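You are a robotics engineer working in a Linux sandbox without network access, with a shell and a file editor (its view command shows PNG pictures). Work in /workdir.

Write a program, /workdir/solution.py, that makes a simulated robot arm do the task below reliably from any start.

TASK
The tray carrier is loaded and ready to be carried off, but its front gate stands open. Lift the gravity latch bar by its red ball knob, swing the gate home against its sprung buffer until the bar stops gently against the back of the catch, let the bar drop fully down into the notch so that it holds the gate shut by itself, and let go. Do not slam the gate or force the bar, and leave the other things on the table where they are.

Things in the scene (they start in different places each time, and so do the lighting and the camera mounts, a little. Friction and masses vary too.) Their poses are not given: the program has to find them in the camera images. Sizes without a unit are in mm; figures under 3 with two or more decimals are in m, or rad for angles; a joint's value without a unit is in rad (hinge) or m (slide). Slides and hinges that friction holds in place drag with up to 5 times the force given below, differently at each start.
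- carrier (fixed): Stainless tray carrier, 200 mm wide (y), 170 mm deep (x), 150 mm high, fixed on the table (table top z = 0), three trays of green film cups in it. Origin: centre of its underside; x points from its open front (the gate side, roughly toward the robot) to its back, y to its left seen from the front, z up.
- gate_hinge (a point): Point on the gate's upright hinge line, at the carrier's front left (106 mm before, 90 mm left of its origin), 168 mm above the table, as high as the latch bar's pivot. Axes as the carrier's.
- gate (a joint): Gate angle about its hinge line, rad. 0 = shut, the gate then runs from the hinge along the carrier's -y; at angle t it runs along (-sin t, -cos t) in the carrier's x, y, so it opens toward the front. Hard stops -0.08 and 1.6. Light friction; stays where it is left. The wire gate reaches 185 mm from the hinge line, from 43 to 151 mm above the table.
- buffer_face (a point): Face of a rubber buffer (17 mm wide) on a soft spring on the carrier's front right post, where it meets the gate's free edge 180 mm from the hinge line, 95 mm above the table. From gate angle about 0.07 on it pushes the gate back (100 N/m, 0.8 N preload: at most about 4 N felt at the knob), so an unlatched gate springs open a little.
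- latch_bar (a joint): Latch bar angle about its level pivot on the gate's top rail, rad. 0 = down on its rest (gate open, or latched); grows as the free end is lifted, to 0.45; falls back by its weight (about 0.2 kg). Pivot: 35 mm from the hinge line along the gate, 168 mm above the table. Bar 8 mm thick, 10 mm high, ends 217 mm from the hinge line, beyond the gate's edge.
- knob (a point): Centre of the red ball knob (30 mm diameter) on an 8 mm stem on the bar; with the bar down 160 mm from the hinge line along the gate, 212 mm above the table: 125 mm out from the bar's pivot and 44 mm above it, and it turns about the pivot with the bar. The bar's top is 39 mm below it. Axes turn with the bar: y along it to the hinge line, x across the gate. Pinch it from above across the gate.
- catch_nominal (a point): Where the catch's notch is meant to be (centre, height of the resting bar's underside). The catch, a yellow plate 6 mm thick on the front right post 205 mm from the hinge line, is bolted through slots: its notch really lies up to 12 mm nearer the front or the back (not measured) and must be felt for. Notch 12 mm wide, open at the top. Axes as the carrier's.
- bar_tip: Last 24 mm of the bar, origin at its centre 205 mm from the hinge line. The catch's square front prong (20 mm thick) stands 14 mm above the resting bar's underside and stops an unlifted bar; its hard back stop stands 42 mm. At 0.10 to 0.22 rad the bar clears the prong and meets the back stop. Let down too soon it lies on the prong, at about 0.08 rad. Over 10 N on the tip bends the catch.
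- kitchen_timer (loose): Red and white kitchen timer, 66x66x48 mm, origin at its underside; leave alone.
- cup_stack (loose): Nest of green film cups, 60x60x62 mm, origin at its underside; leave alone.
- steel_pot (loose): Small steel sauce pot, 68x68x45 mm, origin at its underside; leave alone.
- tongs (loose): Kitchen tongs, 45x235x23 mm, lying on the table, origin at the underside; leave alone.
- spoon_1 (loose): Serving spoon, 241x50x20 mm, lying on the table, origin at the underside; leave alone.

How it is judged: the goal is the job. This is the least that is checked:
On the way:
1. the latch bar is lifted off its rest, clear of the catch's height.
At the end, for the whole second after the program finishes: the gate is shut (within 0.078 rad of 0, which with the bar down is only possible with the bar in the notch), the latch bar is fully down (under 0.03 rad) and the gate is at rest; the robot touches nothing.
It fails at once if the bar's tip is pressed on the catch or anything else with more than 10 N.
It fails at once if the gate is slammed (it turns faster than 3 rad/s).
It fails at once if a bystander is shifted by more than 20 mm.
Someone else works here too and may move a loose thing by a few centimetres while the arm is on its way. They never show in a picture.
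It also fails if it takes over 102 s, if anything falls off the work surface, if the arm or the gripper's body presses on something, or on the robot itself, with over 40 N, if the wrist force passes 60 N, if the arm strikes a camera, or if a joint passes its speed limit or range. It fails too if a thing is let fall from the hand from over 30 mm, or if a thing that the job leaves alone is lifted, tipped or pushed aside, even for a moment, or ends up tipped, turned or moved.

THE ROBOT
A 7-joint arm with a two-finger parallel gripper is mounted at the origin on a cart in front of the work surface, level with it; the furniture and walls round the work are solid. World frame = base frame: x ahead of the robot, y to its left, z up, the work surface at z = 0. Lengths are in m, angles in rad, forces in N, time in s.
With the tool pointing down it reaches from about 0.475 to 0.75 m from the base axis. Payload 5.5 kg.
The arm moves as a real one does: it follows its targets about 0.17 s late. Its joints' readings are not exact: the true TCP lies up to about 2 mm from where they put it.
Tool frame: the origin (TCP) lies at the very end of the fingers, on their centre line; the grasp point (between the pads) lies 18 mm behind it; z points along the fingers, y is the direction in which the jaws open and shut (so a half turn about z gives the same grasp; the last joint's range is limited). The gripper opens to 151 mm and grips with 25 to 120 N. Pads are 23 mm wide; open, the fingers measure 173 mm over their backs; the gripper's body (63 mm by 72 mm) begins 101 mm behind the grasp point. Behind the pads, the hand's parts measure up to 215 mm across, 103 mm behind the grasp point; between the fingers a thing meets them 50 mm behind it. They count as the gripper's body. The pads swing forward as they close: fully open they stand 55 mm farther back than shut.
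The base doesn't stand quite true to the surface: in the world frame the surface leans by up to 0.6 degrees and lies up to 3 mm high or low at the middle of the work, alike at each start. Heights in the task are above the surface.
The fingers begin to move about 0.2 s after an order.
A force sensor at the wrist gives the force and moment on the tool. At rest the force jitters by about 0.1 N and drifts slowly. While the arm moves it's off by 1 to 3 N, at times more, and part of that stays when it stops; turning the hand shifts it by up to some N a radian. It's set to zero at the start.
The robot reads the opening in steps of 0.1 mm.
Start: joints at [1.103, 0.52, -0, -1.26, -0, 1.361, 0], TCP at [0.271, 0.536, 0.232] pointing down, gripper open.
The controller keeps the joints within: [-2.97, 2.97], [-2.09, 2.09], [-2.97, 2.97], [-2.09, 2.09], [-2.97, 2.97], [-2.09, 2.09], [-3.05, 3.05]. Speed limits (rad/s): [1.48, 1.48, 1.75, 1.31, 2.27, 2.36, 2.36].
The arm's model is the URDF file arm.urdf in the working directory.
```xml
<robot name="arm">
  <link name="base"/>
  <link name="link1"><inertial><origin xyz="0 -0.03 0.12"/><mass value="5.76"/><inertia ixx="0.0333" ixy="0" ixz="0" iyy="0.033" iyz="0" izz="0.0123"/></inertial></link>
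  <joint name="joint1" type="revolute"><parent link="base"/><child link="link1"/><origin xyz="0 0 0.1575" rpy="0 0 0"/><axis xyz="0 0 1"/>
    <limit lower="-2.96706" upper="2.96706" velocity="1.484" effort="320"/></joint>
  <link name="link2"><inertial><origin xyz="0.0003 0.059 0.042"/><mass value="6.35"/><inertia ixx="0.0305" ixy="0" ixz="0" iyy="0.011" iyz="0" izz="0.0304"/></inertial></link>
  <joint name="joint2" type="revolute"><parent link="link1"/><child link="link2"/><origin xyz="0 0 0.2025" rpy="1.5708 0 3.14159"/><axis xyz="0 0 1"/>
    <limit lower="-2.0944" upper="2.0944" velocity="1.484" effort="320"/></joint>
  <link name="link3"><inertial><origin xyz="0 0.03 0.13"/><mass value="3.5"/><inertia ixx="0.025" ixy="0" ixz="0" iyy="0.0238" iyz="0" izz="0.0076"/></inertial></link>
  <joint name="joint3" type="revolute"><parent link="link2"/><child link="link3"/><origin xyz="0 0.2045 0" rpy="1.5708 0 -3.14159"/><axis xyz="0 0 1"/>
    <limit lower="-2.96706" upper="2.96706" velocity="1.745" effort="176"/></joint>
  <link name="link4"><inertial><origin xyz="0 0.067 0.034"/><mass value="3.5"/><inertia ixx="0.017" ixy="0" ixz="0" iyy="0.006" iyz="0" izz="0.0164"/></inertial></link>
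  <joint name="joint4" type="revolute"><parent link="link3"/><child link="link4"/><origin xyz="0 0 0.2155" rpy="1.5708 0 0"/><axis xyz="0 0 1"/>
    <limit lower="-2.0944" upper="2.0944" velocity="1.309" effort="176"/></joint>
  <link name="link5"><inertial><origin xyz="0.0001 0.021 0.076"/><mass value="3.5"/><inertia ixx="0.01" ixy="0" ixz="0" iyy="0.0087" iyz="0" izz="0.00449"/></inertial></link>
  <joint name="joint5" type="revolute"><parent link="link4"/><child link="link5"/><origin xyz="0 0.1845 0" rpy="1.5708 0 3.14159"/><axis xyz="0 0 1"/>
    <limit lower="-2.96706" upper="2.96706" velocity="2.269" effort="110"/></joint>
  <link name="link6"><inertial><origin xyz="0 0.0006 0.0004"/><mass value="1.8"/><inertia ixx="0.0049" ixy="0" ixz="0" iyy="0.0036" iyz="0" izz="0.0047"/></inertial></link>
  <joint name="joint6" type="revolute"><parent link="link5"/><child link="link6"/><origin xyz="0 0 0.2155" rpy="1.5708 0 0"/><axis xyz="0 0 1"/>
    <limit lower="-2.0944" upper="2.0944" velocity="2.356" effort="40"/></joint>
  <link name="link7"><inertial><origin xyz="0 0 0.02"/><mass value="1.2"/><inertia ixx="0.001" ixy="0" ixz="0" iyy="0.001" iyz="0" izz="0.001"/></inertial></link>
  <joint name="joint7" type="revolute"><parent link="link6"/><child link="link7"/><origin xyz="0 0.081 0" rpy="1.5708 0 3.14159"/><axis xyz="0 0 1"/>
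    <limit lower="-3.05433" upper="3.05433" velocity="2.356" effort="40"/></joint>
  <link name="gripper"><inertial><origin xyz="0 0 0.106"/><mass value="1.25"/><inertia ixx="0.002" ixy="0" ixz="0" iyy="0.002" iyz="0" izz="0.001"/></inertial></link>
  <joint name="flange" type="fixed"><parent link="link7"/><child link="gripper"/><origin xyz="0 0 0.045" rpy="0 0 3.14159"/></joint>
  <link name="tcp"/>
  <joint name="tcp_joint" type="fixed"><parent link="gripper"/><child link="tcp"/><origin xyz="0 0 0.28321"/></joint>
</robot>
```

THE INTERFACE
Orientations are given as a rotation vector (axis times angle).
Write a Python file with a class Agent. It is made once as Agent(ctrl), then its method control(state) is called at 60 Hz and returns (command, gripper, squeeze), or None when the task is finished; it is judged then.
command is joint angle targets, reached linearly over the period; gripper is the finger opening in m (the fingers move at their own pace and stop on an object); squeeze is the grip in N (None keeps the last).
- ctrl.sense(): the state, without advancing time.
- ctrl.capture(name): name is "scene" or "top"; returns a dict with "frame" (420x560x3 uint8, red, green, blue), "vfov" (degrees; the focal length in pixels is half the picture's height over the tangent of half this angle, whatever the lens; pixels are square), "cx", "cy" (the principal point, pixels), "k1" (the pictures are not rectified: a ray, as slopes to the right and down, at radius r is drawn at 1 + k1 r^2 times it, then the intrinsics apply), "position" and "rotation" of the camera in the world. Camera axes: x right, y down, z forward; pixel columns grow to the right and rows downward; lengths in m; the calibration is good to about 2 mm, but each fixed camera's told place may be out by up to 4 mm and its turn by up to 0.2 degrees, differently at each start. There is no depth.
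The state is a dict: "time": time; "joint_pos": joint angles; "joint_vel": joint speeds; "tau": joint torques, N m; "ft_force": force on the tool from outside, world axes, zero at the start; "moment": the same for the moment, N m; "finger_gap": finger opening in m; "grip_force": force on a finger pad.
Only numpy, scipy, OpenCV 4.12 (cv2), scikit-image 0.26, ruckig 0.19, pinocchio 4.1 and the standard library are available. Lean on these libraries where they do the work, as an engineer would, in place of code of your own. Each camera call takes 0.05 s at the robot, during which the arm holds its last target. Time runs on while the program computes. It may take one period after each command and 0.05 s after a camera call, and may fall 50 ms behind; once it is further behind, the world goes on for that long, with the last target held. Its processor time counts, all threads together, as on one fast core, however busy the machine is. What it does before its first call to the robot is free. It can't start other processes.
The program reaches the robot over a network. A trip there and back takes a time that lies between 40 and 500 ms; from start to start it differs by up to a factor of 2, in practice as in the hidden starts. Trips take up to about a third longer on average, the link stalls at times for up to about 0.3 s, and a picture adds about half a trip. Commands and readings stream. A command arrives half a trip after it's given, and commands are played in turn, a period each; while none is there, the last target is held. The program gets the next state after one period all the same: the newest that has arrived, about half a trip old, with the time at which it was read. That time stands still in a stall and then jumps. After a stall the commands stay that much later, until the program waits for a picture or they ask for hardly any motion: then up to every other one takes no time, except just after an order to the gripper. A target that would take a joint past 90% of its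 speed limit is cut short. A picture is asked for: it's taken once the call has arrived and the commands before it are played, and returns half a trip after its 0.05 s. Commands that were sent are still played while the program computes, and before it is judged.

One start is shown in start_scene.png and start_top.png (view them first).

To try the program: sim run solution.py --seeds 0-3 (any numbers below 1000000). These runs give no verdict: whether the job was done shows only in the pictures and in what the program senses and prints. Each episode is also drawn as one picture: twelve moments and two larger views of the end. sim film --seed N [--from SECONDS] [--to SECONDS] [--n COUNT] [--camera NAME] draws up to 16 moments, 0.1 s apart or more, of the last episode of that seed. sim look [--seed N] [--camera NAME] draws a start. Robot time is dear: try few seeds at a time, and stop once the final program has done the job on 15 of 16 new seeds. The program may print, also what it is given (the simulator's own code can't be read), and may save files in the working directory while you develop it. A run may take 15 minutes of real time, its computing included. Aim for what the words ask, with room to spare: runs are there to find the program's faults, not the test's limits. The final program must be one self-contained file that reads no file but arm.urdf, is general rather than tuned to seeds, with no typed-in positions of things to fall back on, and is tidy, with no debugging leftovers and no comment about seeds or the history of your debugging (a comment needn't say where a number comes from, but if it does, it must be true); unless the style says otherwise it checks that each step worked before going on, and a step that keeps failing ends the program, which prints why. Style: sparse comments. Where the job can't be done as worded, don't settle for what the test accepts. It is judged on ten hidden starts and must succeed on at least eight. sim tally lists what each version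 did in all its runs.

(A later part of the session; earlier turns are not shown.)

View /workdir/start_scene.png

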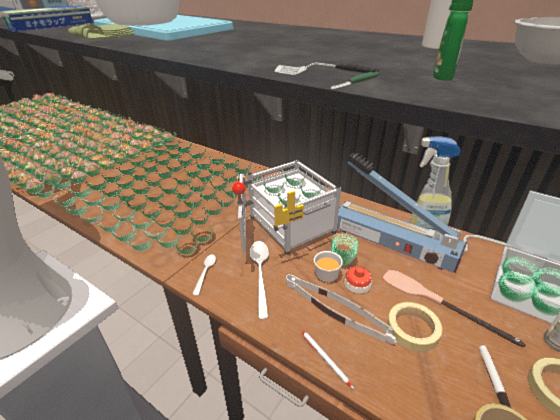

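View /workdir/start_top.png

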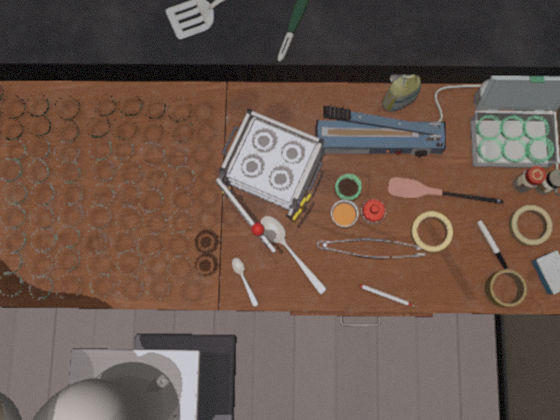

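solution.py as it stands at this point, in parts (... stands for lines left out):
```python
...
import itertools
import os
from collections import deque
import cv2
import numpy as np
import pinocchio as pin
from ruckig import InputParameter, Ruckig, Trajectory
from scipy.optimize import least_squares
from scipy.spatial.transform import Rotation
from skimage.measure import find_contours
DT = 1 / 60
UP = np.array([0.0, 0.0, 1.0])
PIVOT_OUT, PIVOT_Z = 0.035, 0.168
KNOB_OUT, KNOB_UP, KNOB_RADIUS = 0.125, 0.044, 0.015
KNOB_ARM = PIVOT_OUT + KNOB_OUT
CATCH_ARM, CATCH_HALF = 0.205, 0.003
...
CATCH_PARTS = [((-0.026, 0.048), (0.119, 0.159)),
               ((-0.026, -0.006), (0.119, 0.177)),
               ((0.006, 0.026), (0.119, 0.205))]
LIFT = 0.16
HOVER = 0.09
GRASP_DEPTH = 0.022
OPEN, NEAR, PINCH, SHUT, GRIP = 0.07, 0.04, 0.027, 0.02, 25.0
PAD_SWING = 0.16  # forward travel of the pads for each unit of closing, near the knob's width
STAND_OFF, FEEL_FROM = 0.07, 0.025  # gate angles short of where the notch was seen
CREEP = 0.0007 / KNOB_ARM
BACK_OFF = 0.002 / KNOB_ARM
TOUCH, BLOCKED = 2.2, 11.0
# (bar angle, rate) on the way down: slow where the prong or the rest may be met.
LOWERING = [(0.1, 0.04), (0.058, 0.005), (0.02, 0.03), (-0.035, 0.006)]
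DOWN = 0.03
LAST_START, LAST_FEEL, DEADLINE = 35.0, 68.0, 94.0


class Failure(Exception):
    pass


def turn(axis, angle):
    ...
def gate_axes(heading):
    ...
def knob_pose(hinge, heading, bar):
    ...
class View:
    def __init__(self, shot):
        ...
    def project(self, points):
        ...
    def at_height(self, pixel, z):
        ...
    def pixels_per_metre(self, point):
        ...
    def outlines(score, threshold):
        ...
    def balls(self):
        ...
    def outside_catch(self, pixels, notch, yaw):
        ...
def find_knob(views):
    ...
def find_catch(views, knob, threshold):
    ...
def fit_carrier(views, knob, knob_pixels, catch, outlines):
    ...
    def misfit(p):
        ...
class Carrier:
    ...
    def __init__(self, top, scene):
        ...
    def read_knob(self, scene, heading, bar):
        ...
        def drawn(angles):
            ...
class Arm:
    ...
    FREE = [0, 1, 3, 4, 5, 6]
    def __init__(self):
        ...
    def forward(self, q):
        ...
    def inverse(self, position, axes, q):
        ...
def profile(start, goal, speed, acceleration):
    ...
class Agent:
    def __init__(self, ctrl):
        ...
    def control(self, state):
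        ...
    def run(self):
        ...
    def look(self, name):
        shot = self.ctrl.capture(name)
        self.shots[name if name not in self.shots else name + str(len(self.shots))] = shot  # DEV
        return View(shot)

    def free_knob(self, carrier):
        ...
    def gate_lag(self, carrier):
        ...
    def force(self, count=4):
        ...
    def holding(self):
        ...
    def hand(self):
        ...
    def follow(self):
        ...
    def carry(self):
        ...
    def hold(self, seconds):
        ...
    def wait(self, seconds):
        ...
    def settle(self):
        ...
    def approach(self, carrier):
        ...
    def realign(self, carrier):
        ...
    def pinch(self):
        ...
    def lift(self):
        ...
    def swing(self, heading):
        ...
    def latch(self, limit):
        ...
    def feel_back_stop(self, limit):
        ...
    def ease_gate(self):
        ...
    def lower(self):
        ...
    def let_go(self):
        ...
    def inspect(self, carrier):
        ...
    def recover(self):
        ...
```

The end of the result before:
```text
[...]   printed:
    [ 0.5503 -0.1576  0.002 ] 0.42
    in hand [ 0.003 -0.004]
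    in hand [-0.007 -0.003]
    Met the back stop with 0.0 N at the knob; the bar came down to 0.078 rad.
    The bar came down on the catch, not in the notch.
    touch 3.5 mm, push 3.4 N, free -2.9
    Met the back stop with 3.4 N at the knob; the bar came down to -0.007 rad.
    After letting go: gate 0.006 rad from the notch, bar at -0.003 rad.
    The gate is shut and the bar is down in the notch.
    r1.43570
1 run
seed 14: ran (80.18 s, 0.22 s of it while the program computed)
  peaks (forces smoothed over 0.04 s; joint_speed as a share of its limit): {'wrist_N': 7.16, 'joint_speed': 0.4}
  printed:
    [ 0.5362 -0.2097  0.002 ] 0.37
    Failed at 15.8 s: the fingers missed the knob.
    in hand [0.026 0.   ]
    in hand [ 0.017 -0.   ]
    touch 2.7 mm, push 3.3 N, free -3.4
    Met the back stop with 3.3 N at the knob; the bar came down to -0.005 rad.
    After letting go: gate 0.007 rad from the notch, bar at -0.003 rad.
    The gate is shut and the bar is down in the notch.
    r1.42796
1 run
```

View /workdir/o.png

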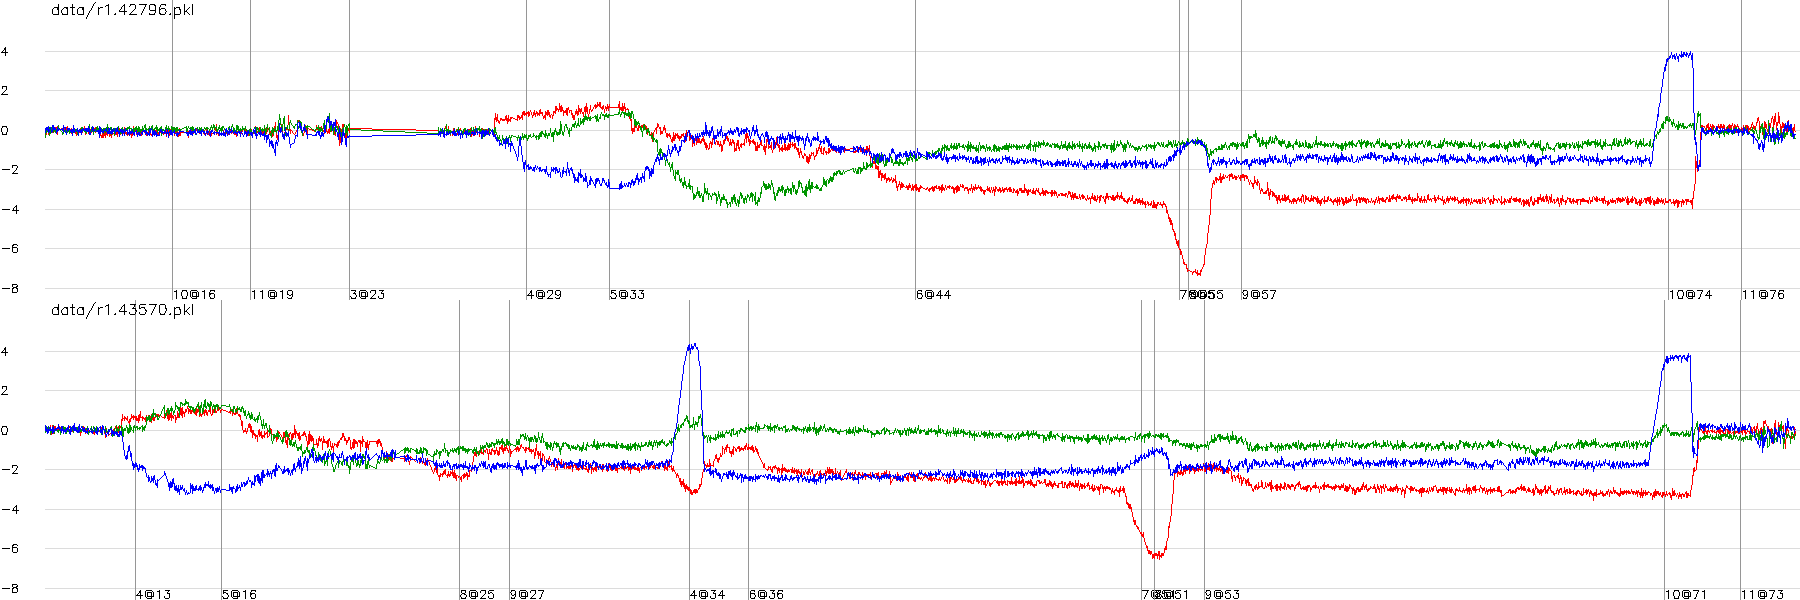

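```bash
cd /workdir; cp solution.py dev.py; sed -i '/# DEV$/d' solution.py; python3 - <<'E'
s=open('solution.py').read()
s=s.replace('''        shot = self.ctrl.capture(name)
        return View(shot)''','''        return View(self.ctrl.capture(name))''')
s=s.replace("LAST_START, LAST_FEEL, DEADLINE = 35.0, 68.0, 94.0\n","LAST_START, LAST_FEEL, DEADLINE = 35.0, 68.0, 93.0\n")
open('solution.py','w').write(s)
E
cat solution.py; sim run solution.py --seeds 1001-1008
```

```text
"""Shut the tray carrier's gate and drop its gravity latch into the catch."""
import itertools
import os
from collections import deque

import cv2
import numpy as np
import pinocchio as pin
from ruckig import InputParameter, Ruckig, Trajectory
from scipy.optimize import least_squares
from scipy.spatial.transform import Rotation
from skimage.measure import find_contours

DT = 1 / 60
UP = np.array([0.0, 0.0, 1.0])

PIVOT_OUT, PIVOT_Z = 0.035, 0.168
KNOB_OUT, KNOB_UP, KNOB_RADIUS = 0.125, 0.044, 0.015
KNOB_ARM = PIVOT_OUT + KNOB_OUT
CATCH_ARM, CATCH_HALF = 0.205, 0.003
# Plate, prong and back stop: (x range from the notch's centre, z range).
CATCH_PARTS = [((-0.026, 0.048), (0.119, 0.159)),
               ((-0.026, -0.006), (0.119, 0.177)),
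               ((0.006, 0.026), (0.119, 0.205))]

LIFT = 0.16
HOVER = 0.09
GRASP_DEPTH = 0.022
OPEN, NEAR, PINCH, SHUT, GRIP = 0.07, 0.04, 0.027, 0.02, 25.0
PAD_SWING = 0.16  # forward travel of the pads for each unit of closing, near the knob's width

STAND_OFF, FEEL_FROM = 0.07, 0.025  # gate angles short of where the notch was seen
CREEP = 0.0007 / KNOB_ARM
BACK_OFF = 0.002 / KNOB_ARM
TOUCH, BLOCKED = 2.2, 11.0
# (bar angle, rate) on the way down: slow where the prong or the rest may be met.
LOWERING = [(0.1, 0.04), (0.058, 0.005), (0.02, 0.03), (-0.035, 0.006)]
DOWN = 0.03
LAST_START, LAST_FEEL, DEADLINE = 35.0, 68.0, 93.0


class Failure(Exception):
    pass


def turn(axis, angle):
    return Rotation.from_rotvec(np.asarray(axis) * angle).as_matrix()


def gate_axes(heading):
    """Columns: the way the gate shuts, along it to the hinge, up. The heading grows as the gate shuts."""
    return turn(UP, heading)


def knob_pose(hinge, heading, bar):
    gate = gate_axes(heading)
    axes = gate @ turn([-1.0, 0.0, 0.0], bar)
    return hinge + gate @ [0, -PIVOT_OUT, PIVOT_Z] + axes @ [0, -KNOB_OUT, KNOB_UP], axes


class View:
    def __init__(self, shot):
        r, g, b = np.moveaxis(shot["frame"].astype(np.float32), 2, 0)
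        self.red = r - 1.5 * g + 0.5 * b
        self.yellow = np.minimum(r, g) - b - 0.5 * np.maximum(r - g - 40, 0)
        self.focal = r.shape[0] / 2 / np.tan(np.radians(shot["vfov"]) / 2)
        self.centre = np.array([shot["cx"], shot["cy"]])
        self.k1 = shot["k1"]
        self.position = np.asarray(shot["position"], float)
        self.axes = Rotation.from_rotvec(shot["rotation"]).as_matrix()

    def project(self, points):
        local = (points - self.position) @ self.axes
        slopes = local[..., :2] / local[..., 2:]
        return self.centre + self.focal * slopes * (1 + self.k1 * (slopes ** 2).sum(-1, keepdims=True))

    def at_height(self, pixel, z):
        drawn = slopes = (pixel - self.centre) / self.focal
        for _ in range(4):
            slopes = drawn / (1 + self.k1 * slopes @ slopes)
        ray = self.axes @ np.append(slopes, 1)
        return self.position + ray * (z - self.position[2]) / ray[2]

    def pixels_per_metre(self, point):
        return self.focal / ((point - self.position) @ self.axes[:, 2])

    @staticmethod
    def outlines(score, threshold):
        """Sub-pixel outlines of the patches above the threshold, at half their contrast."""
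        mask = score > threshold
        count, labels, stats, _ = cv2.connectedComponentsWithStats(
            cv2.dilate(mask.astype(np.uint8), np.ones((5, 5), np.uint8)))
        found = []
        for i in range(1, count):
            x, y, w, h, area = stats[i]
            if not 100 <= area <= 2500 or min(x, y) < 2:
                continue
            window = np.s_[y - 2:y + h + 2, x - 2:x + w + 2]
            patch, near = score[window], labels[window] == i
            around = np.median(patch[~near])
            level = (np.median(patch[near & mask[window]]) + around) / 2
            contours = [c for c in find_contours(np.where(near, patch, around), level) if len(c) > 20]
            if contours:
                found.append(np.vstack(contours)[:, ::-1] + [x - 2, y - 2])
        return found

    def balls(self):
        """(centre, radius) in pixels of each round red patch; a finger may hide part of it."""
        found = []
        for outline in self.outlines(self.red, 72):
            centre, radius = cv2.minEnclosingCircle(outline.astype(np.float32))
            fit = least_squares(lambda c: np.linalg.norm(outline - c[:2], axis=1) - c[2],
                                [*centre, radius], loss="arctan", f_scale=0.5)
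            if np.mean(np.abs(fit.fun) < 0.5) > 0.5:
                found.append((fit.x[:2], fit.x[2]))
        return found

    def outside_catch(self, pixels, notch, yaw):
        """Signed distance of the pixels from the catch's silhouette."""
        axes, distances = turn(UP, yaw), []
        for xs, zs in CATCH_PARTS:
            corners = np.array(list(itertools.product(xs, (-CATCH_HALF, CATCH_HALF), zs)))
            drawn = self.project(notch + corners @ axes.T)
            hull = drawn[cv2.convexHull(drawn.astype(np.float32), returnPoints=False).ravel()]
            sides = np.roll(hull, -1, axis=0) - hull
            normals = sides[:, ::-1] * [1, -1] / np.linalg.norm(sides, axis=1, keepdims=True)
            distances.append((pixels @ normals.T - (hull * normals).sum(1)).max(1))
        return np.min(distances, axis=0)


def find_knob(views):
    pairs = []
    for balls in itertools.product(*(view.balls() for view in views)):
        points = [view.at_height(centre, PIVOT_Z + KNOB_UP) for view, (centre, _) in zip(views, balls)]
        sizes = [radius / view.pixels_per_metre(p) for view, (_, radius), p in zip(views, balls, points)]
        apart = np.linalg.norm(points[0] - points[1])
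        if apart < 0.035 and np.allclose(sizes, KNOB_RADIUS, atol=0.004):
            pairs.append((apart, points[0], [centre for centre, _ in balls]))
    if not pairs:
        raise Failure("no red knob in the pictures")
    return min(pairs, key=lambda pair: pair[0])[1:]


def find_catch(views, knob, threshold):
    pairs = []
    for outlines in itertools.product(*(view.outlines(view.yellow, threshold) for view in views)):
        points = [view.at_height(outline.mean(0), 0.16) for view, outline in zip(views, outlines)]
        apart = np.linalg.norm(points[0] - points[1])
        if apart < 0.05 and np.linalg.norm(points[0] - knob) < 0.32 and min(map(len, outlines)) > 60:
            pairs.append((apart, points[0], outlines))
    return min(pairs, key=lambda pair: pair[0])[1:] if pairs else None


def fit_carrier(views, knob, knob_pixels, catch, outlines):
    """Fits hinge (3), gate heading, latched heading, plate skew, camera errors (6) and outline swell (2)."""
    chord = (catch - knob)[:2]
    length = np.linalg.norm(chord)
    at_knob = np.arccos(np.clip((KNOB_ARM ** 2 + length ** 2 - CATCH_ARM ** 2) / (2 * KNOB_ARM * length), -1, 1))
    heading = np.arctan2(chord[1], chord[0]) + at_knob - np.pi / 2
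    hinge = knob * [1, 1, 0] + KNOB_ARM * gate_axes(heading)[:, 1]
    to_hinge = hinge - catch
    latched = np.arctan2(to_hinge[1], to_hinge[0]) - np.pi / 2 - 0.05

    def misfit(p):
        hinge, (heading, latched, skew), shifts, swell = p[:3], p[3:6], p[6:12].reshape(2, 3), p[12:]
        notch = hinge - CATCH_ARM * gate_axes(latched)[:, 1]
        ball = knob_pose(hinge, heading, 0)[0]
        rows = [shifts.ravel() / 0.0035, [hinge[2] / 0.003], swell / 0.3]
        for view, pixel, outline, shift, grown in zip(views, knob_pixels, outlines, shifts, swell):
            rows.append((view.project(ball + shift) - pixel) / 0.15)
            off = view.outside_catch(outline, notch + shift, latched + skew) - grown
            rows.append(np.arctan(off / 0.6))  # saturates on the plate's dark slots
        return np.concatenate(rows)

    scale = [0.001] * 3 + [0.01] * 3 + [0.001] * 6 + [0.3] * 2
    fit = least_squares(misfit, np.r_[hinge, heading, latched, np.zeros(9)], x_scale=scale, max_nfev=60, ftol=1e-5)
    return np.median(np.abs(fit.fun)), fit.x


class Carrier:
    """Hinge, gate and catch, from the knob and the catch's silhouette in both views."""

    def __init__(self, top, scene):
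        views = (top, scene)
        knob, knob_pixels = find_knob(views)
        catches = filter(None, (find_catch(views, knob, threshold) for threshold in (55, 80)))
        fits = [fit_carrier(views, knob, knob_pixels, *catch) for catch in catches]
        if not fits:
            raise Failure("no yellow catch in the pictures")
        misfit, best = min(fits, key=lambda fit: fit[0])
        if misfit > 0.85:
            raise Failure("the knob and the catch do not fit the carrier's shape")
        self.hinge, self.heading, self.latched, self.scene_shift = best[:3], best[3], best[4], best[9:12]

    def read_knob(self, scene, heading, bar):
        """Gate heading and bar angle near the given ones, from a later scene picture; None if the knob is hidden."""
        def drawn(angles):
            return scene.project(knob_pose(self.hinge, *angles)[0] + self.scene_shift)

        size = KNOB_RADIUS * scene.pixels_per_metre(knob_pose(self.hinge, heading, bar)[0])
        for centre, radius in scene.balls():
            if np.linalg.norm(centre - drawn([heading, bar])) < 4 * size and abs(radius / size - 1) < 0.2:
                return least_squares(lambda angles: drawn(angles) - centre, [heading, bar]).x
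        return None


class Arm:
    """Kinematics, with the third joint held where it is."""
    FREE = [0, 1, 3, 4, 5, 6]

    def __init__(self):
        here = os.path.join(os.path.dirname(os.path.abspath(__file__)), "arm.urdf")
        self.model = pin.buildModelFromUrdf(here if os.path.exists(here) else "arm.urdf")
        self.data = self.model.createData()
        self.tcp = self.model.getFrameId("tcp")

    def forward(self, q):
        pin.framesForwardKinematics(self.model, self.data, q)
        pose = self.data.oMf[self.tcp]
        return pose.translation.copy(), pose.rotation.copy()

    def inverse(self, position, axes, q):
        q = q.copy()
        for _ in range(100):
            now, now_axes = self.forward(q)
            error = np.r_[position - now, pin.log3(axes @ now_axes.T)]
            if np.abs(error).max() < 1e-7 and np.all(np.abs(q) < self.model.upperPositionLimit - 0.05):
                return q
            jacobian = pin.computeFrameJacobian(self.model, self.data, q, self.tcp, pin.LOCAL_WORLD_ALIGNED)
            step = np.linalg.lstsq(jacobian[:, self.FREE], error, rcond=None)[0]
            q[self.FREE] += step / max(1.0, np.abs(step).max() / 0.3)
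        raise Failure("the knob is out of reach")


def profile(start, goal, speed, acceleration):
    """Points of a jerk-limited move, one for each period."""
    start, goal = np.atleast_1d(start), np.atleast_1d(goal)
    n = len(start)
    move, path = InputParameter(n), Trajectory(n)
    move.current_position, move.target_position = start.tolist(), goal.tolist()
    move.max_velocity = np.broadcast_to(speed, n).tolist()
    move.max_acceleration = [acceleration] * n
    move.max_jerk = [4 * acceleration] * n
    Ruckig(n).calculate(move, path)
    for t in np.arange(DT, path.duration + DT, DT):
        yield np.array(path.at_time(min(t, path.duration))[0])


class Agent:
    def __init__(self, ctrl):
        self.ctrl = ctrl
        self.arm = Arm()
        self.state = self.target = None
        self.fresh = True
        self.opening = OPEN
        self.forces = deque(maxlen=15)
        self.zero = np.zeros(3)
        self.hinge, self.heading, self.bar = None, 0.0, 0.0
        self.grasp, self.depth, self.above = None, GRASP_DEPTH, HOVER
        self.steps = self.run()

    def control(self, state):
        if self.target is None:
            self.target = np.array(state["joint_pos"], float)
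        self.fresh = self.state is None or state["time"] > self.state["time"]
        if self.fresh:
            self.forces.append(np.array(state["ft_force"]))
        self.state = state
        try:
            next(self.steps)
        except StopIteration:
            return None
        return self.target.copy(), self.opening, GRIP

    def run(self):
        carrier = None
        for _ in range(3):
            try:
                if self.hinge is None:
                    carrier = Carrier(self.look("top"), self.look("scene"))
                    yield from self.approach(carrier)
                else:
                    yield from self.realign(carrier)
                yield from self.pinch()
                yield from self.lift()
                self.gate_lag(carrier)
                yield from self.swing(carrier.latched - STAND_OFF)
                lag = self.gate_lag(carrier)
                if lag is not None:
                    yield from self.swing(carrier.latched + lag - FEEL_FROM)
                yield from self.latch(carrier.latched + (lag or 0) + STAND_OFF)
                yield from self.let_go()
                self.inspect(carrier)
                print("The gate is shut and the bar is down in the notch.")
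                return
            except Failure as failure:
                print(f"Failed at {self.state['time']:.1f} s: {failure}.")
            yield from self.recover()
            if self.state["time"] > LAST_START:
                break
        print("Giving up.")

    def look(self, name):
        return View(self.ctrl.capture(name))

    def free_knob(self, carrier):
        for _ in range(3):
            seen = carrier.read_knob(self.look("scene"), self.heading, 0.0)
            if seen is not None:
                return seen
        raise Failure("the knob is not to be seen where it was left")

    def gate_lag(self, carrier):
        """Check that the bar is up; return how far the gate lags the hand's heading, None if the knob is hidden."""
        seen = carrier.read_knob(self.look("scene"), self.heading, self.bar)
        if seen is None or abs(self.heading - seen[0]) > STAND_OFF:
            return None
        if abs(seen[1] - LIFT) > 0.05:
            raise Failure("the picture does not show the bar at the height to pass the prong")
        return self.heading - seen[0]

    def force(self, count=4):
        """Mean of the latest readings, in the gate's axes."""
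        return (np.mean(list(self.forces)[-count:], axis=0) - self.zero) @ gate_axes(self.heading)

    def holding(self):
        return abs(self.state["finger_gap"] - 2 * KNOB_RADIUS) < 0.005 and self.state["grip_force"] > GRIP / 2

    def hand(self):
        knob, axes = knob_pose(self.hinge, self.heading, self.bar)
        return knob + self.above * UP - self.depth * axes[:, 2], axes @ self.grasp

    def follow(self):
        self.target = self.arm.inverse(*self.hand(), self.target)

    def carry(self):
        """One period with the knob in hand; the hinge estimate gives way to force along the gate."""
        if not self.holding():
            raise Failure("the knob is not between the pads")
        if self.fresh:
            pull = self.force()[1]
            give = np.clip(0.00011 * (pull - np.clip(pull, -0.7, 0.7)), -0.001, 0.001)
            self.hinge = self.hinge + gate_axes(self.heading)[:, 1] * give * DT
        self.follow()
        yield

    def hold(self, seconds):
        for _ in range(round(seconds / DT)):
            yield from self.carry()

    def wait(self, seconds):
        for _ in range(round(seconds / DT)):
            yield

    def settle(self):
        for _ in range(round(3 / DT)):
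            yield
            if self.fresh and np.abs(self.state["joint_pos"] - self.target).max() < 0.002:
                return
        raise Failure("the arm did not reach its target")

    def approach(self, carrier):
        knob, axes = knob_pose(carrier.hinge, carrier.heading, 0)
        guess = np.r_[np.arctan2(knob[1], knob[0]), self.target[1:]]
        across = axes[:, 0] @ self.arm.forward(guess)[1][:, 1]
        side = 1 if across > 0 else -1
        self.grasp = np.array([[0, side, 0], [side, 0, 0], [0, 0, -1.0]])
        goal = self.arm.inverse(knob + (HOVER - GRASP_DEPTH) * UP, axes @ self.grasp, guess)
        self.hinge, self.heading = carrier.hinge, carrier.heading
        position, attitude = self.arm.forward(self.target)
        for (rise,) in profile(0.0, HOVER, 0.15, 0.5):
            self.target = self.arm.inverse(position + rise * UP, attitude, self.target)
            yield
        for self.target in profile(self.target, goal, 0.6, 1.0):
            yield
        yield from self.settle()

    def realign(self, carrier):
        self.heading, bar = self.free_knob(carrier)
        self.hinge, self.bar, self.depth = carrier.hinge, max(bar, 0.0), GRASP_DEPTH
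        for self.target in profile(self.target, self.arm.inverse(*self.hand(), self.target), 0.3, 1.0):
            yield
        yield from self.settle()

    def pinch(self):
        yield from self.wait(0.3)
        self.zero = np.mean(self.forces, axis=0)
        for (self.above,) in profile(HOVER, 0.0, 0.05, 0.2):
            if self.force()[2] > BLOCKED:
                raise Failure("the fingers met something on the way down")
            self.follow()
            yield
        yield from self.settle()
        yield from self.wait(0.5)
        self.zero = np.mean(self.forces, axis=0)
        for (self.opening,) in profile(OPEN, NEAR, 0.03, 0.2):
            yield
        # The hand rises as the pads swing forward, so they do not press the bar onto its rest.
        for (self.opening,) in profile(NEAR, PINCH, 0.01, 0.2):
            self.depth = GRASP_DEPTH - PAD_SWING * (NEAR - self.opening)
            self.follow()
            yield
        self.opening = SHUT
        yield from self.wait(0.5)
        for _ in range(round(1.5 / DT)):
            if self.holding():
                return
            yield
        raise Failure("the fingers missed the knob")

    def lift(self):
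        for (self.bar,) in profile(self.bar, LIFT, 0.08, 0.2):
            if self.force()[2] < -BLOCKED:
                raise Failure("the bar does not lift freely")
            yield from self.carry()
        yield from self.hold(0.6)

    def swing(self, heading):
        for (self.heading,) in profile(self.heading, heading, 0.09, 0.1):
            if self.force()[0] < -BLOCKED:
                raise Failure("something blocks the gate")
            yield from self.carry()
        yield from self.hold(0.6)

    def latch(self, limit):
        for _ in range(3):
            push = yield from self.feel_back_stop(limit)
            yield from self.ease_gate()
            yield from self.lower()
            print(f"Met the back stop with {push:.1f} N at the knob; the bar came down to {self.bar:.3f} rad.")
            if self.bar < DOWN:
                return
            print("The bar came down on the catch, not in the notch.")
            yield from self.lift()
            if self.state["time"] > LAST_FEEL:
                break
        raise Failure("the bar does not go down into the notch")

    def feel_back_stop(self, limit):
        """Creep on until the force rises faster than the buffer can make it, and stays up at rest."""
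        recent = deque([self.force(15)[0]] * 60, maxlen=180)
        while self.heading < limit and self.state["time"] < DEADLINE:
            if self.fresh:
                free = np.median(recent)
                if self.force()[0] < free - TOUCH:
                    yield from self.hold(0.5)
                    push = free - self.force(10)[0]
                    if push > TOUCH:
                        return push
                recent.append(self.force()[0])
                self.heading += CREEP * DT
            yield from self.carry()
        raise Failure("the back of the catch was not felt")

    def ease_gate(self):
        for (self.heading,) in profile(self.heading, self.heading - BACK_OFF, 0.02, 0.1):
            yield from self.carry()
        yield from self.hold(0.8)

    def lower(self):
        """Let the bar down until something takes its weight."""
        recent = deque([self.force(15)[2]] * 60, maxlen=120)
        for angle, rate in LOWERING:
            while self.bar > angle:
                if self.state["time"] > DEADLINE:
                    raise Failure("time is running out")
                if self.fresh:
                    free = np.median(recent)
                    if self.force()[2] > free + TOUCH:
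                        yield from self.hold(0.4)
                        if self.force(10)[2] > free + TOUCH / 2:
                            return
                    recent.append(self.force()[2])
                    self.bar -= rate * DT
                yield from self.carry()

    def let_go(self):
        for (self.opening,) in profile(self.opening, OPEN, 0.02, 0.2):
            yield
        for _ in range(round(1.5 / DT)):
            if self.state["finger_gap"] > OPEN - 0.005:
                break
            yield
        else:
            raise Failure("the fingers did not open")
        for (self.above,) in profile(self.above, HOVER, 0.08, 0.2):
            self.follow()
            yield
        yield from self.settle()

    def inspect(self, carrier):
        heading, bar = self.free_knob(carrier)
        print(f"After letting go: gate {carrier.latched - heading:.3f} rad from the notch, bar at {bar:.3f} rad.")
        if abs(heading - carrier.latched) > 0.04 or bar > DOWN:
            raise Failure("the picture does not show the bar in the notch")

    def recover(self):
        """Put the bar down if it is in hand, and get clear."""
        if self.hinge is None:
            yield from self.wait(0.3)
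            return
        try:
            if self.holding():
                yield from self.ease_gate()
                yield from self.lower()
        except Failure as failure:
            print(f"While putting the bar down: {failure}.")
        try:
            yield from self.let_go()
        except Failure as failure:
            print(f"While getting clear: {failure}.")
seed 1001: ran (63.88 s, 0.07 s of it while the program computed)
  peaks (forces smoothed over 0.04 s; joint_speed as a share of its limit): {'wrist_N': 3.92, 'joint_speed': 0.4}
  printed:
    Met the back stop with 3.4 N at the knob; the bar came down to -0.008 rad.
    After letting go: gate 0.006 rad from the notch, bar at -0.004 rad.
    The gate is shut and the bar is down in the notch.
seed 1002: ran (67.83 s, 0.09 s of it while the program computed)
  peaks (forces smoothed over 0.04 s; joint_speed as a share of its limit): {'wrist_N': 6.26, 'joint_speed': 0.4}
  printed:
    Met the back stop with 3.5 N at the knob; the bar came down to -0.012 rad.
    After letting go: gate 0.008 rad from the notch, bar at -0.004 rad.
    The gate is shut and the bar is down in the notch.
seed 1003: ran (69.62 s, 0.12 s of it while the program computed)
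  peaks (forces smoothed over 0.04 s; joint_speed as a share of its limit): {'wrist_N': 7.04, 'joint_speed': 0.4}
  printed:
    Met the back stop with 3.6 N at the knob; the bar came down to -0.013 rad.
    After letting go: gate 0.006 rad from the notch, bar at -0.008 rad.
    The gate is shut and the bar is down in the notch.
seed 1004: ran (65.97 s, 0.09 s of it while the program computed)
  peaks (forces smoothed over 0.04 s; joint_speed as a share of its limit): {'wrist_N': 5.44, 'joint_speed': 0.4}
  printed:
    Met the back stop with 3.5 N at the knob; the bar came down to -0.010 rad.
    After letting go: gate 0.004 rad from the notch, bar at -0.006 rad.
    The gate is shut and the bar is down in the notch.
seed 1005: ran (67.48 s, 0.1 s of it while the program computed)
  peaks (forces smoothed over 0.04 s; joint_speed as a share of its limit): {'wrist_N': 4.72, 'joint_speed': 0.4}
  printed:
    Met the back stop with 3.5 N at the knob; the bar came down to -0.012 rad.
    After letting go: gate 0.007 rad from the notch, bar at -0.010 rad.
    The gate is shut and the bar is down in the notch.
seed 1006: ran (68.51 s, 0.09 s of it while the program computed)
  peaks (forces smoothed over 0.04 s; joint_speed as a share of its limit): {'wrist_N': 6.66, 'joint_speed': 0.4}
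  printed:
    Met the back stop with 3.8 N at the knob; the bar came down to -0.010 rad.
    After letting go: gate 0.007 rad from the notch, bar at -0.007 rad.
    The gate is shut and the bar is down in the notch.
seed 1007: ran (64.73 s, 0.08 s of it while the program computed)
  peaks (forces smoothed over 0.04 s; joint_speed as a share of its limit): {'wrist_N': 5.19, 'joint_speed': 0.4}
  printed:
    Met the back stop with 3.4 N at the knob; the bar came down to -0.010 rad.
    After letting go: gate 0.005 rad from the notch, bar at -0.003 rad.
    The gate is shut and the bar is down in the notch.
seed 1008: ran (65.87 s, 0.09 s of it while the program computed)
  peaks (forces smoothed over 0.04 s; joint_speed as a share of its limit): {'wrist_N': 7.81, 'joint_speed': 0.4}
  printed:
    Met the back stop with 3.6 N at the knob; the bar came down to -0.009 rad.
    After letting go: gate 0.008 rad from the notch, bar at -0.008 rad.
    The gate is shut and the bar is down in the notch.
seed 1001 drawn, picture: /workdir/pics/film_21_1001.png
seed 1002 drawn, picture: /workdir/pics/film_21_1002.png
seed 1003 drawn, picture: /workdir/pics/film_21_1003.png
seed 1004 drawn, picture: /workdir/pics/film_21_1004.png
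seed 1005 drawn, picture: /workdir/pics/film_21_1005.png
seed 1006 drawn, picture: /workdir/pics/film_21_1006.png
seed 1007 drawn, picture: /workdir/pics/film_21_1007.png
seed 1008 drawn, picture: /workdir/pics/film_21_1008.png
8 run
```

View /workdir/pics/film_21_1008.png

```bash
cd /workdir; sim run solution.py --seeds 1009-1016; sim tally
```

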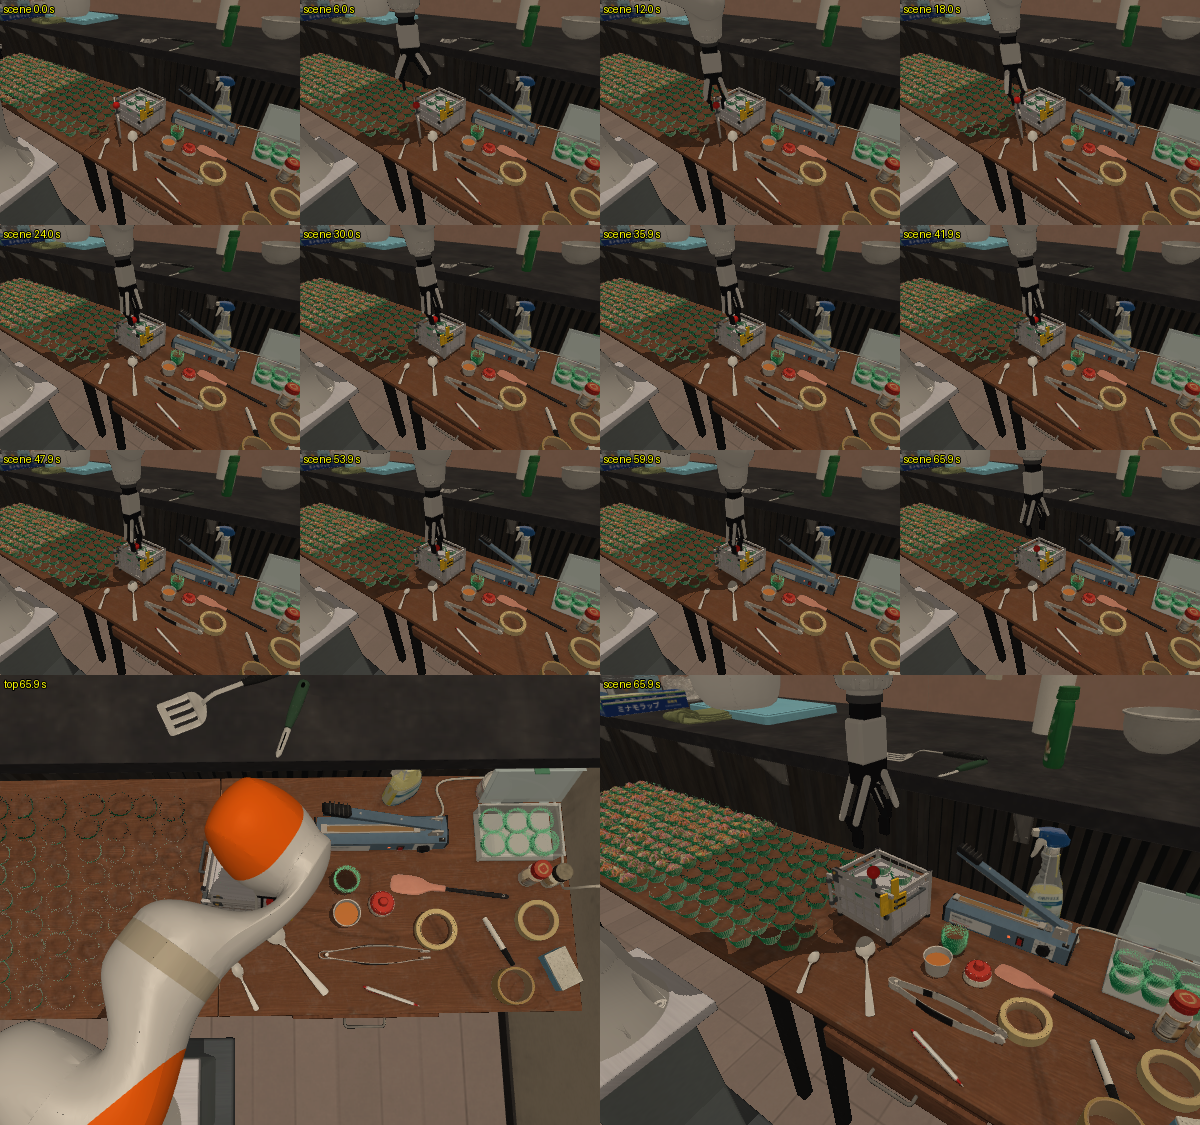

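```text
seed 1009: ran (63.32 s, 0.09 s of it while the program computed)
  peaks (forces smoothed over 0.04 s; joint_speed as a share of its limit): {'wrist_N': 7.36, 'joint_speed': 0.4}
  printed:
    Met the back stop with 3.5 N at the knob; the bar came down to -0.008 rad.
    After letting go: gate 0.004 rad from the notch, bar at -0.002 rad.
    The gate is shut and the bar is down in the notch.
seed 1010: ran (67.04 s, 0.08 s of it while the program computed)
  peaks (forces smoothed over 0.04 s; joint_speed as a share of its limit): {'wrist_N': 5.48, 'joint_speed': 0.4}
  printed:
    Met the back stop with 3.1 N at the knob; the bar came down to -0.010 rad.
    After letting go: gate 0.005 rad from the notch, bar at -0.011 rad.
    The gate is shut and the bar is down in the notch.
seed 1011: ran (67.43 s, 0.11 s of it while the program computed)
  peaks (forces smoothed over 0.04 s; joint_speed as a share of its limit): {'wrist_N': 8.37, 'joint_speed': 0.4}
  printed:
    Met the back stop with 3.6 N at the knob; the bar came down to -0.011 rad.
    After letting go: gate 0.009 rad from the notch, bar at -0.007 rad.
    The gate is shut and the bar is down in the notch.
seed 1012: ran (69.75 s, 0.11 s of it while the program computed)
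  peaks (forces smoothed over 0.04 s; joint_speed as a share of its limit): {'wrist_N': 8.07, 'joint_speed': 0.4}
  printed:
    Met the back stop with 3.7 N at the knob; the bar came down to -0.012 rad.
    After letting go: gate 0.008 rad from the notch, bar at -0.002 rad.
    The gate is shut and the bar is down in the notch.
seed 1013: ran (67.61 s, 0.1 s of it while the program computed)
  peaks (forces smoothed over 0.04 s; joint_speed as a share of its limit): {'wrist_N': 4.02, 'joint_speed': 0.4}
  printed:
    Met the back stop with 3.5 N at the knob; the bar came down to -0.012 rad.
    After letting go: gate 0.004 rad from the notch, bar at -0.008 rad.
    The gate is shut and the bar is down in the notch.
seed 1014: ran (67.38 s, 0.09 s of it while the program computed)
  peaks (forces smoothed over 0.04 s; joint_speed as a share of its limit): {'wrist_N': 5.19, 'joint_speed': 0.4}
  printed:
    Met the back stop with 3.4 N at the knob; the bar came down to -0.012 rad.
    After letting go: gate 0.009 rad from the notch, bar at -0.005 rad.
    The gate is shut and the bar is down in the notch.
seed 1015: ran (67.03 s, 0.14 s of it while the program computed)
  peaks (forces smoothed over 0.04 s; joint_speed as a share of its limit): {'wrist_N': 4.93, 'joint_speed': 0.4}
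  printed:
    Met the back stop with 3.7 N at the knob; the bar came down to -0.010 rad.
    After letting go: gate 0.008 rad from the notch, bar at -0.008 rad.
    The gate is shut and the bar is down in the notch.
seed 1016: ran (68.12 s, 0.11 s of it while the program computed)
  peaks (forces smoothed over 0.04 s; joint_speed as a share of its limit): {'wrist_N': 4.06, 'joint_speed': 0.4}
  printed:
    Met the back stop with 3.3 N at the knob; the bar came down to -0.012 rad.
    After letting go: gate 0.008 rad from the notch, bar at -0.011 rad.
    The gate is shut and the bar is down in the notch.
seed 1009 drawn, picture: /workdir/pics/film_29_1009.png
seed 1010 drawn, picture: /workdir/pics/film_29_1010.png
seed 1011 drawn, picture: /workdir/pics/film_29_1011.png
seed 1012 drawn, picture: /workdir/pics/film_29_1012.png
seed 1013 drawn, picture: /workdir/pics/film_29_1013.png
seed 1014 drawn, picture: /workdir/pics/film_29_1014.png
seed 1015 drawn, picture: /workdir/pics/film_29_1015.png
seed 1016 drawn, picture: /workdir/pics/film_29_1016.png
8 run
version 1, cap.py: 4 runs, on seeds 0-3; peak wrist force 0 N, highest fall 0 mm, largest shift of a thing to be left alone 0 mm
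version 2, solution.py: 1 runs, on seeds 0; peak wrist force 8 N, highest fall 0 mm, largest shift of a thing to be left alone 0 mm
version 3, solution.py: 2 runs, on seeds 11,22; peak wrist force 5 N, highest fall 0 mm, largest shift of a thing to be left alone 0 mm
version 4, solution.py: 4 runs, on seeds 12,20,23,28; peak wrist force 8 N, highest fall 0 mm, largest shift of a thing to be left alone 0 mm
version 5, fault1.py: 1 runs, on seeds 13; peak wrist force 6 N, highest fall 0 mm, largest shift of a thing to be left alone 0 mm
version 6, fault2.py: 1 runs, on seeds 14; peak wrist force 7 N, highest fall 0 mm, largest shift of a thing to be left alone 0 mm
version 7, solution.py as it stands: 16 runs, on seeds 1001-1016; peak wrist force 8 N, highest fall 0 mm, largest shift of a thing to be left alone 0 mm
```

```bash
cd /workdir; python3 -c "
import cv2,glob,numpy as np
T=[]
for f in sorted(glob.glob('pics/film_*_10??.png'),key=lambda f:f[-8:]):
    im=cv2.imread(f)[800:980,800:980];b,g,r=np.moveaxis(im.astype(int),2,0)
    y,x=np.median(np.argwhere((g>3*b+20)&(r>g)&(g>.7*r)),0).astype(int)+800
    c=cv2.resize(cv2.imread(f)[y-45:y+25,x-50:x+30],None,fx=5,fy=5,interpolation=cv2.INTER_CUBIC)
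    c=cv2.convertScaleAbs(c,alpha=1.4);cv2.putText(c,f[-8:-4],(5,20),0,.7,(255,255,255),2);T.append(c)
cv2.imwrite('o.png',np.vstack([np.hstack(T[i:i+4]) for i in range(0,16,4)]))"
mkdir -p dev; mv cap.py v.py g.py g2.py g3.py tp.py dbg.py pl.py tl.py t2.py st.py fault?.py dev.py t.png s.png tz.png sz.png *_m.png looks data dev/; ls
```

View /workdir/o.png

```text
arm.urdf
dev
o.png
pics
solution.py
start_scene.png
start_top.png
```

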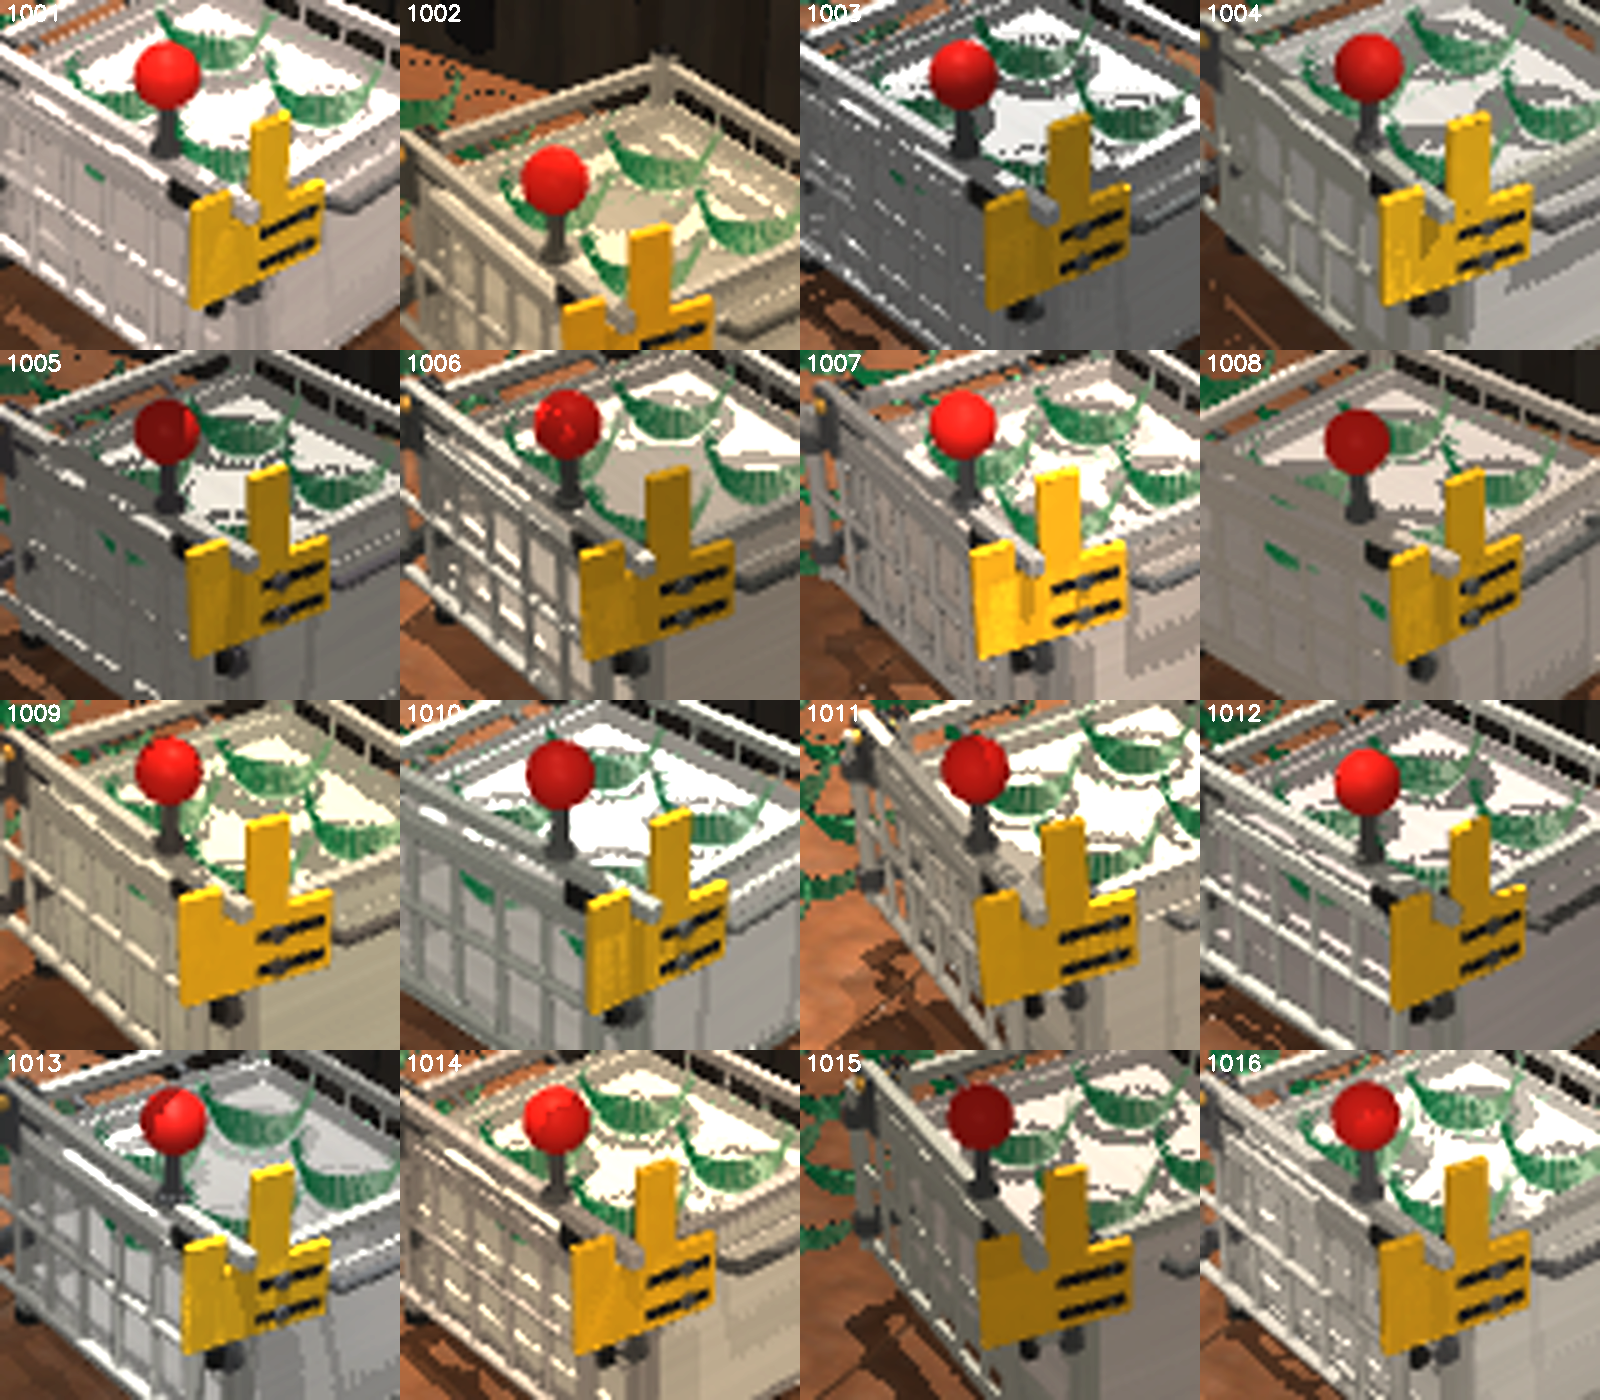

